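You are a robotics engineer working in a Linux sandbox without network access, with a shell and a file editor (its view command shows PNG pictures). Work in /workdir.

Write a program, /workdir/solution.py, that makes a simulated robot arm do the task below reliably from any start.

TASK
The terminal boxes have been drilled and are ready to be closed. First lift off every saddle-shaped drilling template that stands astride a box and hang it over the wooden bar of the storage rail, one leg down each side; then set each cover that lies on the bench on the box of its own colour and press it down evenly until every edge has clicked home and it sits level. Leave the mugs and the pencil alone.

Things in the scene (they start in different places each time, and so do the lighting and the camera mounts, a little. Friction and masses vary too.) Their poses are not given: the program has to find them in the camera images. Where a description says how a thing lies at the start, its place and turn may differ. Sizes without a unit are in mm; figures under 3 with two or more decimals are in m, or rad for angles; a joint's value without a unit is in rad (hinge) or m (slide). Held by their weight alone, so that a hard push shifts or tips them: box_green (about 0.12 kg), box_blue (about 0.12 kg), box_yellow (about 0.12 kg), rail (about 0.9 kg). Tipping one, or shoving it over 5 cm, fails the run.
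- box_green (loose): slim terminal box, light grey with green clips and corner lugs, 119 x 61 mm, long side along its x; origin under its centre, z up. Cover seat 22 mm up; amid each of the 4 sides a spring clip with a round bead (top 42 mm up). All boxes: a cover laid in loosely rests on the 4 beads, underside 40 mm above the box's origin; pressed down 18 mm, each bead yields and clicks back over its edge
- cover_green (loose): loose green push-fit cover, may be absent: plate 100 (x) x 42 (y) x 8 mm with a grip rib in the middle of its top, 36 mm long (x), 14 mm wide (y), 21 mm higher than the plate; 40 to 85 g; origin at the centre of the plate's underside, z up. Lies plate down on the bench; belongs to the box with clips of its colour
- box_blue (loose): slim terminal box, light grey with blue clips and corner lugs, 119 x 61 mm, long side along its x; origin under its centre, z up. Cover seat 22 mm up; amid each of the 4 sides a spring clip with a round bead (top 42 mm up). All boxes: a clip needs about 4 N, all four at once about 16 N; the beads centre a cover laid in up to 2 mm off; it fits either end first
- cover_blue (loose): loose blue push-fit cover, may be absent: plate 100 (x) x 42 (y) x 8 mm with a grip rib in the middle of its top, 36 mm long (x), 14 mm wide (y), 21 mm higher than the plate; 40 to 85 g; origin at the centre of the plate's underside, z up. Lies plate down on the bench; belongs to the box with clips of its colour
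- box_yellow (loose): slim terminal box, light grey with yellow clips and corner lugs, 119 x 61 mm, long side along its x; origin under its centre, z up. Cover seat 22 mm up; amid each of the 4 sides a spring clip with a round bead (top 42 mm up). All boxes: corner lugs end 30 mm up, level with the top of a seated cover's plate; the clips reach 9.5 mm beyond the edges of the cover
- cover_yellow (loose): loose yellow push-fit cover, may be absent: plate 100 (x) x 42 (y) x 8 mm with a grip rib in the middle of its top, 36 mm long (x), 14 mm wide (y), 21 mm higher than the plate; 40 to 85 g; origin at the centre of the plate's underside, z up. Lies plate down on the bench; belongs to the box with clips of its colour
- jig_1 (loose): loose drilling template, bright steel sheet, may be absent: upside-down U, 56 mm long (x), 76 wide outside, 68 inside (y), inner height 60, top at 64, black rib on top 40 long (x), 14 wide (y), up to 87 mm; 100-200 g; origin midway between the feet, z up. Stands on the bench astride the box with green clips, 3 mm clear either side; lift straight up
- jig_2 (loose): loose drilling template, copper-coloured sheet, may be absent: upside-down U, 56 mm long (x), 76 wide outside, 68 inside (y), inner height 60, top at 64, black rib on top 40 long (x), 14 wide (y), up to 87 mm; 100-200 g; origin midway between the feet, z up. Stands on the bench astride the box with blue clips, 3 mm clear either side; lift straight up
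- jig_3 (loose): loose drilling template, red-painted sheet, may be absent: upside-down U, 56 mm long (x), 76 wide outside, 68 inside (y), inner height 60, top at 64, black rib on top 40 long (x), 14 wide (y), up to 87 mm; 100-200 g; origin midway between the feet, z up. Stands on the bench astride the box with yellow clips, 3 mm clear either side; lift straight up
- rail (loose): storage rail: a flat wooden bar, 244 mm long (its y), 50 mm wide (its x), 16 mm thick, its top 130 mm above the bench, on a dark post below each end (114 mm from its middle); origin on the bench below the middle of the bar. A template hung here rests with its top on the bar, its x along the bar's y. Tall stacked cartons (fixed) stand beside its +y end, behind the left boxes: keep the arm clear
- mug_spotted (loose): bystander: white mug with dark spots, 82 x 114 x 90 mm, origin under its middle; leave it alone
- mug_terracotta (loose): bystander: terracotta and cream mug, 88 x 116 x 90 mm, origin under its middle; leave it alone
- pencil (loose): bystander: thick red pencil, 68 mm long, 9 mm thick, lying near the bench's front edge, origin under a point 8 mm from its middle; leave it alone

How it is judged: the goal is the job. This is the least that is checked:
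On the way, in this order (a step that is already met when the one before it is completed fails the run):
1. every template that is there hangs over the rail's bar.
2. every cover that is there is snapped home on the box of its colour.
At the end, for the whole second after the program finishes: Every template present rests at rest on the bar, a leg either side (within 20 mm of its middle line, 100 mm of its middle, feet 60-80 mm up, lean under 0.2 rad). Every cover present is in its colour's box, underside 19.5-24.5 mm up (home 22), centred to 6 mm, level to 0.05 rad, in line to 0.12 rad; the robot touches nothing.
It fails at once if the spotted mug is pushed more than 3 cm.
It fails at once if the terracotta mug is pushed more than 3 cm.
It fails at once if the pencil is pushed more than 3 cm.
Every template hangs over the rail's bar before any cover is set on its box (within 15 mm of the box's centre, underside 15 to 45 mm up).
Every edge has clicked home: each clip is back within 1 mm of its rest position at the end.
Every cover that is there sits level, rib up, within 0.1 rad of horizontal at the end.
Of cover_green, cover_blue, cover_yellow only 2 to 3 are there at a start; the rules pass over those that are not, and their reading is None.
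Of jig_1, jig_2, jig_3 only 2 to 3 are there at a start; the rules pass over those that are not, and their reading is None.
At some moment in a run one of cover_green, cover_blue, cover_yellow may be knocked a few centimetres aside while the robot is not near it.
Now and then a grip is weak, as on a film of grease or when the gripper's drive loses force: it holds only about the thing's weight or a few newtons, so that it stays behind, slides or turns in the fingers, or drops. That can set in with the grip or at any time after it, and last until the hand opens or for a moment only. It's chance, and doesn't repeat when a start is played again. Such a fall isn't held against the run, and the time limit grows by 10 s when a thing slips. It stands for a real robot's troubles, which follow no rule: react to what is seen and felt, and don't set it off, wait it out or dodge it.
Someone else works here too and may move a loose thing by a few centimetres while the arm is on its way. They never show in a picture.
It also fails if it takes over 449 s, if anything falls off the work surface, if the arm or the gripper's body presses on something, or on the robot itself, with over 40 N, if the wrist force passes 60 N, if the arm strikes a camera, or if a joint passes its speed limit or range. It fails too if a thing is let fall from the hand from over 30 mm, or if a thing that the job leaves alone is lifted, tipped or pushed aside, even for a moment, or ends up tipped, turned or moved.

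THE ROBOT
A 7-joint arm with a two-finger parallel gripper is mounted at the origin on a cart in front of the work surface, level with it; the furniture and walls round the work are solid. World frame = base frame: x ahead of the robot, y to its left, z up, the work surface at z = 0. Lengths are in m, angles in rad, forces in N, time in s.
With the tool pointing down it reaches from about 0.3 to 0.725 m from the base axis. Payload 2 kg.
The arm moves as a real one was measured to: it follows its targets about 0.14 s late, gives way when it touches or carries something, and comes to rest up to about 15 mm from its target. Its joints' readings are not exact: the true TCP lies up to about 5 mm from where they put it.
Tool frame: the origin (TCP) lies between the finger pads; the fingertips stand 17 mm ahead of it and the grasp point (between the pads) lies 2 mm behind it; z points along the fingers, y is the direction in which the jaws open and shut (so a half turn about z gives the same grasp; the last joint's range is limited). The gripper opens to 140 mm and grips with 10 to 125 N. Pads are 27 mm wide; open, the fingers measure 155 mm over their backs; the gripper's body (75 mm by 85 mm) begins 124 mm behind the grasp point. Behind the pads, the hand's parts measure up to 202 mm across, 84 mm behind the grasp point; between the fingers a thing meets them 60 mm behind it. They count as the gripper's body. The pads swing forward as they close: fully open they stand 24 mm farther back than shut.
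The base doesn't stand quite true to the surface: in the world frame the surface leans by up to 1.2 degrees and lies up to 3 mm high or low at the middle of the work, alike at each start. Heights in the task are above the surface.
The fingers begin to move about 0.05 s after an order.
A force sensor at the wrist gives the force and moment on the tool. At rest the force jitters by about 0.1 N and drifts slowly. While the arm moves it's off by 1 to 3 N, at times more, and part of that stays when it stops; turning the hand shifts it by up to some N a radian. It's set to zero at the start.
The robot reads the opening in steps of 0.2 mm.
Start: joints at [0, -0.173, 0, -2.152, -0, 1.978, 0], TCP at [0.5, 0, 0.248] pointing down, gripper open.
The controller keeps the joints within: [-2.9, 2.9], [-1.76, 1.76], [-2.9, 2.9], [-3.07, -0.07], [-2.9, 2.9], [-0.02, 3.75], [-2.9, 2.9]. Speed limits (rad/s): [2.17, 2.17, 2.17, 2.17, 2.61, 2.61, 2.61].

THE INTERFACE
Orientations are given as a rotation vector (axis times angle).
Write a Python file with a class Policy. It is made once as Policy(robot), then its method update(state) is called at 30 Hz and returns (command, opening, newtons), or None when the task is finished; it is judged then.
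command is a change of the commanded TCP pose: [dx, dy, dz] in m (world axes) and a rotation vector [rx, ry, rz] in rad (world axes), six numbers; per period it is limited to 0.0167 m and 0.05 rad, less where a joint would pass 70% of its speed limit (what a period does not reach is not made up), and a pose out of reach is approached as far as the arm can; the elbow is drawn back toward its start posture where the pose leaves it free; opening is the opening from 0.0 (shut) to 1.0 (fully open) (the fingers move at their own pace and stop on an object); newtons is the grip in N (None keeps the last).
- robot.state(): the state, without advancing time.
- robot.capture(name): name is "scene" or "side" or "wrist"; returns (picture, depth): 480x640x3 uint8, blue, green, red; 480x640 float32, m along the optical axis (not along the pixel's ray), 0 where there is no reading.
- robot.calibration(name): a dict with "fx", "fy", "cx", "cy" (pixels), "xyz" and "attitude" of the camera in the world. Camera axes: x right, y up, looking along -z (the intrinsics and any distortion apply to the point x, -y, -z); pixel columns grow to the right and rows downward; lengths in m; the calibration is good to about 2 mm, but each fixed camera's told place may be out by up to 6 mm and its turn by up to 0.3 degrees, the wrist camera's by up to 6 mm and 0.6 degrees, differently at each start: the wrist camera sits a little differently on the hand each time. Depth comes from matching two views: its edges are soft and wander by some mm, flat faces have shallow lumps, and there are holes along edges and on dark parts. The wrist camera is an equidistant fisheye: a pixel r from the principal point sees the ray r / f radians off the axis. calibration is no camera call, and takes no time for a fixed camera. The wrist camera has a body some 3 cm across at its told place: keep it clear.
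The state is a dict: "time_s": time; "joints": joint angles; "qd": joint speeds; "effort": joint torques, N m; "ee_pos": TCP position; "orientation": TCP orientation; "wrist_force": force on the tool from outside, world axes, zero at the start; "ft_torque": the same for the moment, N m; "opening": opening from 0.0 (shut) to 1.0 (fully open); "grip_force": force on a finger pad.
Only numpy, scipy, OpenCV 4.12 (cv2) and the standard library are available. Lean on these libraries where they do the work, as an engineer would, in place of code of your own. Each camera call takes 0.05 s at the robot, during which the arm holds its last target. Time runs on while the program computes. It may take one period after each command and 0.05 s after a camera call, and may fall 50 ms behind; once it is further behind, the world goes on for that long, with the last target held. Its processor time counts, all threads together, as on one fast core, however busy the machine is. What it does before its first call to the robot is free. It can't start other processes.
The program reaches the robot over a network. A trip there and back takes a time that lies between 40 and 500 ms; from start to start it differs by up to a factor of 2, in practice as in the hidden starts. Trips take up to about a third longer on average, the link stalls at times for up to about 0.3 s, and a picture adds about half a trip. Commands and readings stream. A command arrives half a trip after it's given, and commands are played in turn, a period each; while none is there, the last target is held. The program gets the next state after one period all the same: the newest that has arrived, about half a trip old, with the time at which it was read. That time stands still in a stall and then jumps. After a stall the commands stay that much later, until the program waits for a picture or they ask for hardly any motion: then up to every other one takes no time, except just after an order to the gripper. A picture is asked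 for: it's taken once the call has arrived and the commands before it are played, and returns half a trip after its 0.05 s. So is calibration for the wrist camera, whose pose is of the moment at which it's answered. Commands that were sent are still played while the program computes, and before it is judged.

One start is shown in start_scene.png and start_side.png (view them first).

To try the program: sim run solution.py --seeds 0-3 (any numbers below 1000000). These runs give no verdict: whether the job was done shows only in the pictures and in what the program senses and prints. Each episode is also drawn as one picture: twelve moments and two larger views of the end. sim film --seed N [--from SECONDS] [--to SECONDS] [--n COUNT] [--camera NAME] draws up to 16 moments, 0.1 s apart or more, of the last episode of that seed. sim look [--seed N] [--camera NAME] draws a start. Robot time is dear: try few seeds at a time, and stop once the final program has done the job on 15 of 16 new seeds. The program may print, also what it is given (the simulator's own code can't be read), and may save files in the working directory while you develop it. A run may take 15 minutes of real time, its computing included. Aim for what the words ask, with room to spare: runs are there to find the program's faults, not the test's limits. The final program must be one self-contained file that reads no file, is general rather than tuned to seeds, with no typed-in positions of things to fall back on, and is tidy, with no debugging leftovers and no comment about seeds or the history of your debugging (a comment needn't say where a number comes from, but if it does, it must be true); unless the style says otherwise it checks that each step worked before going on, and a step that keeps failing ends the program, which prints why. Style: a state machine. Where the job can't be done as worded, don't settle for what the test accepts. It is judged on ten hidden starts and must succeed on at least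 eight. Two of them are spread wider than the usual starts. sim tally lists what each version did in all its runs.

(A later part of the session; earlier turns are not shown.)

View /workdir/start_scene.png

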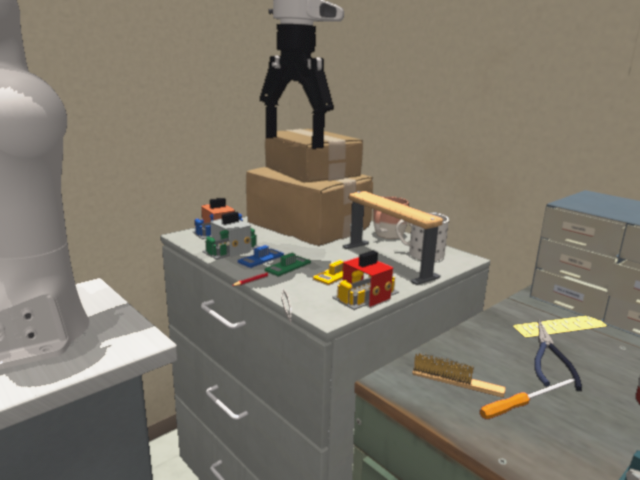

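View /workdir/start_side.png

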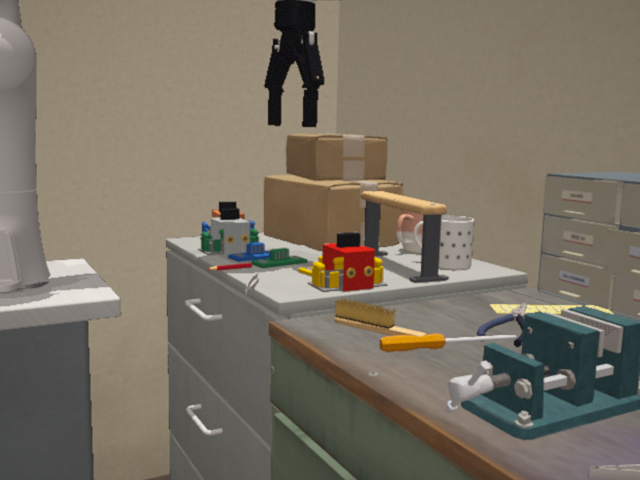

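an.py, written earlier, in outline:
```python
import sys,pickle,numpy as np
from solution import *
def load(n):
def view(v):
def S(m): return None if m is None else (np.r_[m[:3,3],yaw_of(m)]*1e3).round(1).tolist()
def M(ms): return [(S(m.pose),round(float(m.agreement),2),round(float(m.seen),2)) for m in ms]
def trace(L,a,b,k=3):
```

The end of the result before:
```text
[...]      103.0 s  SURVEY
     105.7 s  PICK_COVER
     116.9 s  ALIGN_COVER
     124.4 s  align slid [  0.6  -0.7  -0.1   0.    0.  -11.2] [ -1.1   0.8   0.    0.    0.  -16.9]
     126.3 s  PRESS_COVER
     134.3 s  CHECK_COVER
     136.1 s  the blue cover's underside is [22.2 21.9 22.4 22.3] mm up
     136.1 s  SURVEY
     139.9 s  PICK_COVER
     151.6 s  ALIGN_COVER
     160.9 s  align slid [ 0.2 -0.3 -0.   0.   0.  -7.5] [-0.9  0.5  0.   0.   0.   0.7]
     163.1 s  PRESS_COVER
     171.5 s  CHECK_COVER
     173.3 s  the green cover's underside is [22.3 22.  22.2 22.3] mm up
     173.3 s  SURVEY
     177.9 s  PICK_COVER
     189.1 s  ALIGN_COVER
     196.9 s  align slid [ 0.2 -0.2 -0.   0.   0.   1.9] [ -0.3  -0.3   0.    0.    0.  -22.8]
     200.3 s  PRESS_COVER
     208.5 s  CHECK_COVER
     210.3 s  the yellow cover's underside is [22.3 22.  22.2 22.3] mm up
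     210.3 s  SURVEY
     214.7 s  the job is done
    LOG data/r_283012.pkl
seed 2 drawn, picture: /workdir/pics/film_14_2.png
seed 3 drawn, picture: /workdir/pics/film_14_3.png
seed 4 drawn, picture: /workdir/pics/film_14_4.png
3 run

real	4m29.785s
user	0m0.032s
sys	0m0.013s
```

```bash
cd /workdir; python3 an.py 767398 t 105.2 112.8 5; python3 an.py 767398 t 76.5 79.5 5 | cut -c1-30,115-; python3 an.py 767398 t 138.7 144.2 5; cat > t4.py <<'E'
from an import *
T=[]
for n in (767398,283012):
  L,V,_=load(n)
  for i,v in enumerate(V):
    if v['last']=='ALIGN_COVER' and (inv(v['bench'])@v['hand'])[2,3]<.082:
        col=[]
        for u in (V[i-1],v):
            w,s=view(u);c=u['colour'];b=s.trace_box(u['boxes'][c] if u is v else s.find(BOX,colour=c),c)
            t=cv2.resize(u['im'][170:330,170:450],None,fx=2,fy=2,interpolation=cv2.INTER_CUBIC)[:, :] if u is not v else cv2.resize(u['im'][180:300,220:360],None,fx=4,fy=4,interpolation=cv2.INTER_CUBIC)
            o,k=((170,170),2) if u is not v else ((220,180),4)
            p,nn=box_outline(transform(inv(b),s.eye[:3,3]));px=s.project(transform(b,p));hid=grown((w.valid&(s.height>.048))|w.dark,3)
            e,al,st=find_edges(w.chroma(c),px,s.project(transform(b,p+.001*nn)),2)
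            for q,ee,ss in zip(px,e,st):
                ok=ss>8 and not hid[int(q[1]),int(q[0])]
                cv2.circle(t,tuple(((q-o+.5)*k).astype(int)),1,(0,0,255) if ok else (128,128,128),-1)
                if ok and k==4:cv2.circle(t,tuple(((ee-o+.5)*k).astype(int)),1,(255,255,255),-1)
            col.append(t)
        T.append(np.vstack(col))
cv2.imwrite('pics/a.png',np.vstack([np.hstack(T[:3]),np.hstack(T[3:6])]))
E
python3 t4.py
```

View /workdir/pics/a.png

```text
105.22 p [ 447.6 -229.1   72.2] err [-0.0  0.0 -1.3 -1.6  1.1 -4.6] bias [-1.4 -4.7  2.0 -7.5 -1.3 -4.6] F [-0.6  0.1 -1.3] gap 10.9 60
105.39 p [ 447.5 -229.3   70.8] err [ 0.1  0.3 -1.6 -1.8  0.4 -1.0] bias [-1.4 -4.6  2.0 -7.7 -1.2 -5.2] F [-0.3 -0.1 -0.7] gap 10.9 60
105.56 p [ 447.6 -229.4   70.3] err [-0.0  0.4 -2.8 -1.7  0.6  2.1] bias [-1.4 -4.5  2.0 -7.9 -1.1 -4.9] F [-0.2  0.1  0.2] gap 10.9 60
105.73 p [ 447.6 -229.4   69.2] err [-0.1  0.4 -3.4 -1.3  0.8  3.6] bias [-1.4 -4.4  2.0 -8.0 -1.1 -4.0] F [-0.2 -0.5 -0.2] gap 10.9 60
105.90 p [ 447.6 -229.3   67.6] err [-0.0  0.3 -3.4 -1.0  0.8  4.1] bias [-1.4 -4.3  2.0 -8.1 -1.0 -2.8] F [-0.0  0.1 -0.3] gap 10.9 60
106.06 p [ 448.4 -229.3   66.8] err [-0.9  0.3 -4.3 -0.1  2.6  3.2] bias [-1.6 -4.2  2.0 -8.2 -0.8 -1.8] F [0.1 0.5 0.6] gap 10.9 60
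106.23 p [ 448.6 -229.2   66.7] err [-1.1  0.2 -5.8  0.4  2.8  2.3] bias [-1.9 -4.2  2.0 -8.2 -0.5 -1.1] F [-0.5  0.5  2.1] gap 10.9 61
106.40 p [ 448.6 -229.2   66.6] err [-1.1  0.3 -7.4  0.8  3.1  1.8] bias [-2.2 -4.1  2.0 -8.1 -0.2 -0.5] F [-1.1  0.6  3.7] gap 10.9 61
106.57 p [ 448.6 -229.3   66.5] err [-1.1  0.3 -8.9  1.1  3.3  1.4] bias [-2.5 -4.0  2.0 -8.0  0.1 -0.0] F [-1.5  0.7  5.1] gap 10.9 61
106.73 p [ 448.6 -229.2   66.4] err [ -1.1   0.3 -10.5   1.3   3.5   1.2] bias [-2.8 -3.9  2.0 -7.9  0.5  0.4] F [-1.9  0.9  6.4] gap 10.9 61
106.90 p [ 448.7 -229.3   66.3] err [ -1.1   0.4 -12.1   1.4   3.9   1.3] bias [-3.2 -3.8  2.0 -7.7  0.9  0.7] F [-2.1  1.2  7.8] gap 10.9 61
107.07 p [ 448.7 -229.3   66.2] err [ -1.2   0.4 -13.7   1.5   4.2   1.3] bias [-3.5 -3.7  2.0 -7.6  1.3  1.1] F [-2.6  1.4  9.3] gap 10.9 61
107.23 p [ 448.8 -229.3   66.1] err [ -1.3   0.4 -15.2   1.9   4.9   1.1] bias [-3.8 -3.6  2.0 -7.4  1.7  1.4] F [-2.6  1.6 10.3] gap 10.9 61
107.39 p [ 449.0 -229.4   66.0] err [ -1.5   0.5 -16.8   2.4   6.0   0.6] bias [-4.2 -3.5  2.0 -7.2  2.3  1.7] F [-2.9  1.7 10.9] gap 10.9 61
107.57 p [ 449.1 -229.6   65.7] err [ -1.6   0.7 -18.2   3.1   7.3   0.0] bias [-4.7 -3.3  2.0 -6.9  3.0  1.7] F [-2.9  1.8 11.4] gap 10.9 62
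107.73 p [ 449.3 -229.7   65.4] err [ -1.7   0.9 -19.6   3.8   8.7  -0.2] bias [-5.2 -3.1  2.0 -6.5  3.8  1.7] F [-2.6  1.8 11.8] gap 10.9 62
107.90 p [ 449.4 -229.9   65.0] err [ -1.9   1.0 -20.8   4.8  10.7  -0.2] bias [-5.7 -2.8  2.0 -6.1  4.8  1.7] F [-2.2  1.4 11.5] gap 10.9 62
108.07 p [ 449.6 -229.9   64.1] err [ -2.0   1.1 -21.6   6.3  13.4  -0.3] bias [-6.3 -2.5  2.0 -5.5  6.1  1.6] F [-1.6  0.7 10.4] gap 10.9 61
108.22 p [ 448.0 -229.1   59.2] err [ -0.5   0.3 -18.3   5.6  11.3  -0.3] bias [-6.7 -2.3  2.0 -4.8  7.4  1.5] F [-0.6  0.2  2.2] gap 10.9 61
108.40 p [ 445.6 -228.1   48.6] err [ 2.0 -0.7 -9.4  2.3  3.0 -0.6] bias [-6.5 -2.4  2.0 -4.4  8.1  1.4] F [ 2.2 -2.8  3.0] gap 10.9 60
108.57 p [ 445.8 -228.2   48.4] err [  1.7  -0.6 -10.9   2.7   3.5  -0.8] bias [-5.9 -2.5  2.0 -4.2  8.5  1.2] F [-0.7  0.2  8.1] gap 10.9 61
108.73 p [ 445.8 -228.2   48.4] err [  1.8  -0.6 -12.5   2.6   3.5  -0.7] bias [-5.4 -2.7  2.0 -3.9  8.8  1.0] F [-0.7  0.3  7.8] gap 10.9 61
108.90 p [ 445.8 -228.2   48.4] err [  1.8  -0.5 -14.2   2.6   3.5  -0.6] bias [-4.9 -2.9  2.0 -3.6  9.2  0.8] F [-0.9  0.2  7.5] gap 10.9 61
109.07 p [ 445.8 -228.2   48.4] err [  1.7  -0.5 -15.9   2.6   3.6  -0.6] bias [-4.4 -3.0  2.0 -3.4  9.6  0.6] F [-1.5  0.5  8.4] gap 10.9 61
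109.22 p [ 445.8 -228.2   48.4] err [  1.7  -0.5 -17.5   2.5   3.6  -0.6] bias [-3.9 -3.2  2.0 -3.1  9.9  0.5] F [-1.9  0.8  9.5] gap 10.9 61
109.38 p [ 445.8 -228.3   48.4] err [  1.7  -0.4 -19.2   2.5   3.6  -0.5] bias [-3.4 -3.3  2.0 -2.9 10.3  0.3] F [-2.5  1.0 10.9] gap 10.9 62
109.57 p [ 446.1 -228.3   48.4] err [  1.5  -0.3 -20.9   2.5   3.7  -0.6] bias [-2.9 -3.4  2.0 -2.6 10.7  0.1] F [-3.3  1.0 12.2] gap 10.9 62
109.73 p [ 446.8 -228.8   48.3] err [  0.8   0.1 -22.4   2.8   4.0  -0.5] bias [-2.6 -3.5  2.0 -2.3 11.1 -0.0] F [-3.1  1.2 14.1] gap 10.9 62
109.90 p [ 447.5 -229.1   48.3] err [  0.0   0.4 -24.1   3.0   4.5  -0.5] bias [-2.5 -3.4  2.0 -2.0 11.5 -0.2] F [-3.1  1.5 13.0] gap 10.9 62
110.07 p [ 447.8 -229.3   48.3] err [ -0.2   0.6 -25.8   3.1   4.6  -0.5] bias [-2.6 -3.2  2.0 -1.7 12.0 -0.3] F [-4.3  1.8 15.7] gap 10.9 62
110.22 p [ 447.7 -229.3   48.3] err [ -0.2   0.7 -27.4   3.1   4.6  -0.4] bias [-2.6 -3.0  2.0 -1.4 12.4 -0.5] F [-4.4  2.0 16.5] gap 10.9 62
110.39 p [ 447.8 -229.3   48.3] err [ -0.3   0.6 -29.1   3.1   4.6  -0.6] bias [-2.7 -2.8  2.0 -1.1 12.9 -0.6] F [-4.8  2.1 17.5] gap 10.9 62
110.56 p [ 447.7 -229.3   48.3] err [ -0.2   0.7 -30.7   3.1   4.5  -0.5] bias [-2.8 -2.6  2.0 -0.8 13.4 -0.7] F [-5.0  2.2 18.8] gap 10.9 62
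110.73 p [ 447.8 -229.3   48.3] err [ -0.2   0.7 -30.7   3.1   4.6  -0.5] bias [-2.8 -2.6  2.0 -0.8 13.4 -0.7] F [-5.3  2.3 20.0] gap 10.9 62
110.89 p [ 447.7 -229.3   48.2] err [-0.2  0.6  0.0  3.0  4.5 -0.5] bias [ -2.8  -2.6 -28.7  -0.7  13.5  -0.8] F [-5.5  2.3 21.1] gap 10.9 62
111.06 p [ 447.7 -229.3   48.2] err [-0.2  0.7 -0.0  3.0  4.5 -0.5] bias [ -2.8  -2.4 -20.3  -0.4  13.9  -0.9] F [-5.7  2.4 21.1] gap 10.9 62
111.22 p [ 447.7 -229.3   48.2] err [-0.2  0.7 -0.0  3.0  4.5 -0.4] bias [ -2.9  -2.2 -11.8  -0.1  14.4  -1.1] F [-5.6  2.3 21.1] gap 10.9 62
111.40 p [ 447.7 -229.2   48.3] err [-0.2  0.6 -0.1  2.8  4.0 -0.5] bias [-2.9 -2.0 -3.4  0.2 14.8 -1.2] F [-2.1  0.6 12.4] gap 10.9 62
111.55 p [ 447.7 -229.2   48.4] err [-0.2  0.6 -0.2  2.6  3.8 -0.4] bias [-3.0 -2.0  0.0  0.3 15.0 -1.3] F [-0.2 -0.6  5.5] gap 10.9 61
111.72 p [ 447.1 -228.7   48.6] err [ 0.4  0.1 -0.3  1.0  0.9 -0.4] bias [-3.0 -2.0  0.0  0.3 15.0 -1.3] F [ 0.6 -0.5  0.5] gap 10.9 61
111.89 p [ 445.5 -227.1   48.8] err [ 2.1 -1.5  0.0 -3.4 -7.2 -0.5] bias [-2.7 -2.1  0.0  0.2 14.7 -1.3] F [ 0.2 -0.5 -0.2] gap 18.9 0
112.06 p [ 444.8 -226.6   48.8] err [  2.7  -2.0   6.2  -4.9 -10.0  -0.5] bias [-2.0 -2.7  0.0 -0.3 13.7 -1.4] F [ 0.1 -0.5 -0.1] gap 19.0 0
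112.22 p [ 444.7 -226.6   48.8] err [  2.8  -2.1  17.7  -5.0 -10.2  -0.3] bias [-1.2 -3.2  0.0 -0.8 12.7 -1.5] F [-0.2 -0.4 -0.4] gap 19.0 0
112.40 p [ 445.3 -226.9   49.9] err [  2.3  -2.0  30.0  -5.6 -11.2  -0.3] bias [-0.4 -3.8  0.0 -1.3 11.6 -1.6] F [ 0.2 -0.1 -0.3] gap 19.0 0
112.57 p [ 447.3 -227.8   54.4] err [  0.2  -1.2  37.0  -7.1 -13.6  -0.6] bias [-0.1 -4.2  0.0 -2.0 10.3 -1.8] F [-0.3 -0.4 -0.4] gap 19.0 0
112.72 p [ 449.6 -228.7   64.3] err [ -2.1  -0.3  33.3  -8.1 -14.1  -0.8] bias [-0.4 -4.4  0.0 -2.8  8.9 -2.0] F [ 0.1 -1.3 -0.1] gap 19.0 0
 76.52 p [ 518.1 -132.4   27.20.4  0.1] gap 28.0 0
 76.68 p [ 517.9 -132.3   26.70.1  0.0] gap 28.0 0
 76.85 p [ 517.8 -132.1   26.50.1 -0.1] gap 28.0 0
 77.02 p [ 518.3 -132.3   27.10.5  0.9] gap 10.9 60
 77.18 p [ 518.0 -132.1   26.80.1  1.1] gap 10.9 61
 77.35 p [ 518.0 -132.2   26.80.3  1.1] gap 10.9 61
 77.52 p [ 518.0 -132.2   26.80.4  1.3] gap 10.9 61
 77.67 p [ 518.0 -132.1   26.80.2  1.2] gap 10.9 61
 77.85 p [ 517.7 -132.1   27.10.2 -1.0] gap 10.9 60
 78.02 p [ 516.7 -132.0   30.10.7 -1.6] gap 10.9 60
 78.17 p [ 517.5 -132.2   36.90.6 -0.5] gap 10.2 65
 78.34 p [ 518.6 -132.5   42.40.3 -0.6] gap 10.2 65
 78.51 p [ 518.6 -132.6   43.50.4 -1.0] gap 10.2 65
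 79.19 p [ 518.5 -132.5   43.50.4 -0.7] gap 10.2 65
 79.36 p [ 518.5 -132.5   43.40.4 -0.8] gap 10.2 65
138.74 p [428.3 132.4  73.3] err [ 0.0 -0.5 -0.3 -3.6 -1.1 -0.2] bias [ 0.2  1.0  1.5  0.4 -5.6 -4.5] F [-0.5 -0.1 -0.8] gap 10.9 60
138.91 p [428.4 132.4  72.5] err [-0.1 -0.5 -1.2 -3.8 -1.2  3.4] bias [ 0.2  0.8  1.5  0.0 -5.7 -4.0] F [-0.2 -0.1 -0.9] gap 10.9 60
139.07 p [428.3 132.4  72.0] err [-0.0 -0.5 -2.3 -3.9 -1.3  5.3] bias [ 0.2  0.7  1.5 -0.4 -5.8 -2.6] F [-0.0 -0.2 -0.9] gap 10.9 60
139.24 p [428.3 132.4  71.1] err [-0.0 -0.4 -3.1 -4.1 -0.8  5.8] bias [ 0.2  0.6  1.5 -0.8 -5.9 -0.9] F [ 0.2 -0.6 -0.7] gap 10.9 60
139.41 p [428.3 132.5  69.5] err [-0.0 -0.5 -3.2 -4.4 -0.4  5.8] bias [ 0.2  0.4  1.5 -1.2 -6.0  0.8] F [-0.0 -0.3  0.8] gap 10.9 60
139.57 p [429.1 132.3  69.3] err [-0.9 -0.3 -4.6 -4.7  1.7  6.1] bias [-0.0  0.3  1.5 -1.7 -5.9  2.5] F [-0.1 -0.6  1.1] gap 10.9 60
139.72 p [429.5 131.8  68.9] err [-1.3  0.3 -5.8 -4.0  2.8  5.6] bias [-0.4  0.3  1.5 -2.1 -5.6  4.2] F [-0.5 -0.9  2.5] gap 10.9 61
139.91 p [429.6 131.8  68.8] err [-1.3  0.3 -7.5 -3.6  3.5  4.3] bias [-0.7  0.4  1.5 -2.5 -5.3  5.7] F [-0.9 -1.2  3.6] gap 10.9 61
140.07 p [429.6 131.7  68.7] err [-1.3  0.4 -9.0 -3.3  3.9  3.1] bias [-1.1  0.5  1.5 -2.9 -4.9  6.7] F [-1.2 -1.4  4.9] gap 10.9 61
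140.23 p [429.6 131.7  68.6] err [ -1.4   0.4 -10.6  -2.9   4.5   1.7] bias [-1.5  0.6  1.5 -3.2 -4.5  7.3] F [-1.9 -1.5  6.3] gap 10.9 61
140.41 p [429.7 131.7  68.5] err [ -1.4   0.4 -12.2  -2.5   5.0   0.6] bias [-1.9  0.7  1.5 -3.4 -4.0  7.6] F [-2.2 -1.8  8.1] gap 10.9 61
140.57 p [429.7 131.7  68.4] err [ -1.5   0.4 -13.8  -2.3   5.6  -0.2] bias [-2.3  0.8  1.5 -3.7 -3.4  7.7] F [-2.4 -1.9  9.3] gap 10.9 61
140.57 p [429.7 131.7  68.4] err [ -1.5   0.5 -15.4  -2.3   5.6  -0.2] bias [-2.8  0.9  1.5 -3.9 -2.9  7.6] F [-2.4 -1.9  9.3] gap 10.9 61
140.91 p [430.0 131.9  68.1] err [ -1.8   0.3 -16.7  -2.3   8.3  -1.6] bias [-3.3  1.0  1.5 -4.1 -2.1  7.2] F [-2.8 -2.1 10.9] gap 10.9 61
141.07 p [430.1 131.9  67.9] err [ -1.9   0.3 -18.3  -2.5   9.1  -1.8] bias [-3.8  1.1  1.5 -4.4 -1.2  6.7] F [-2.5 -1.9 11.1] gap 10.9 61
141.23 p [430.3 132.1  67.7] err [ -2.1   0.1 -19.7  -2.9  10.7  -2.2] bias [-4.4  1.1  1.5 -4.7 -0.2  6.1] F [-2.3 -1.9 11.3] gap 10.9 62
141.40 p [430.5 132.3  67.4] err [ -2.2  -0.1 -21.0  -3.4  12.5  -2.5] bias [-5.0  1.1  1.5 -5.0  1.1  5.4] F [-1.9 -2.1 11.4] gap 10.9 62
141.57 p [430.6 132.5  66.8] err [ -2.4  -0.2 -22.1  -4.0  14.9  -2.7] bias [-5.7  1.1  1.5 -5.4  2.5  4.7] F [-1.6 -2.4 11.4] gap 10.9 61
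141.73 p [430.0 132.6  63.9] err [ -1.8  -0.3 -20.9  -4.0  14.9  -3.3] bias [-6.4  1.0  1.5 -5.8  4.1  3.8] F [ 0.2 -2.2  4.2] gap 10.9 61
141.91 p [426.5 132.5  52.5] err [  1.7  -0.1 -11.2  -1.3   5.2  -3.7] bias [-6.3  0.9  1.5 -6.1  5.1  2.7] F [ 0.6 -0.4 -0.4] gap 10.9 60
142.07 p [426.1 133.0  50.6] err [ 2.1 -0.7 -9.2 -0.7  3.2 -3.3] bias [-6.3  0.9  1.5 -6.1  5.1  2.7] F [-0.1 -0.9  7.4] gap 10.9 61
142.24 p [426.2 133.1  50.6] err [ 2.1 -0.7  0.0 -0.7  3.3 -3.3] bias [-6.2  0.8 -7.8 -6.1  5.2  2.5] F [-0.1 -1.3  7.5] gap 10.9 61
142.41 p [426.2 133.0  50.6] err [ 2.0 -0.7  0.0 -0.8  3.3 -3.1] bias [-5.6  0.6 -5.5 -6.1  5.5  1.6] F [-0.1 -1.3  7.5] gap 10.9 61
142.57 p [426.2 133.0  50.6] err [ 2.1 -0.7  0.0 -0.8  3.3 -3.0] bias [-5.0  0.4 -3.2 -6.2  5.8  0.7] F [ 0.0 -1.2  7.4] gap 10.9 61
142.73 p [426.2 133.0  50.7] err [ 2.0 -0.7 -0.0 -0.8  3.1 -2.7] bias [-4.4  0.2 -0.9 -6.3  6.2 -0.1] F [ 0.7 -0.7  4.0] gap 10.9 61
142.91 p [426.2 132.9  50.7] err [ 2.1 -0.6 -0.1 -0.7  2.7 -1.2] bias [-4.2  0.2  0.0 -6.3  6.3 -0.4] F [ 1.1 -0.4  1.7] gap 10.9 61
143.07 p [425.5 132.6  50.7] err [ 2.8 -0.2 -0.1  0.1 -0.3  0.1] bias [-4.2  0.2  0.0 -6.3  6.3 -0.4] F [ 0.2 -0.8  0.6] gap 10.9 60
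143.24 p [424.5 132.0  50.6] err [ 3.7  0.3  0.2  1.1 -3.9  0.8] bias [-4.0  0.2  0.0 -6.3  6.2 -0.3] F [-0.2 -0.2 -0.6] gap 18.9 0
143.41 p [423.8 131.6  50.4] err [ 4.4  0.6  5.3  1.7 -6.2  1.2] bias [-2.7  0.3  0.0 -6.2  5.6 -0.0] F [-0.0 -0.1 -0.2] gap 19.0 0
143.57 p [423.8 131.6  50.4] err [ 4.5  0.5 16.0  1.7 -6.3  1.1] bias [-1.4  0.5  0.0 -6.0  5.0  0.3] F [-0.1 -0.2 -0.3] gap 19.0 0
143.74 p [424.1 131.8  51.0] err [ 4.2  0.2 28.7  1.9 -7.3  1.1] bias [-0.2  0.7  0.0 -5.8  4.3  0.6] F [-0.8 -0.5 -0.2] gap 19.0 0
143.91 p [425.9 132.2  54.5] err [  2.4  -0.4  37.3   2.7 -10.9   1.3] bias [ 0.8  0.8  0.0 -5.6  3.4  0.9] F [-0.7  0.0 -0.6] gap 19.0 0
144.07 p [428.4 132.8  63.4] err [ -0.1  -1.1  36.0   3.1 -13.6   1.8] bias [ 1.1  0.6  0.0 -5.3  2.1  1.4] F [ 0.1 -0.6 -0.3] gap 19.0 0
```

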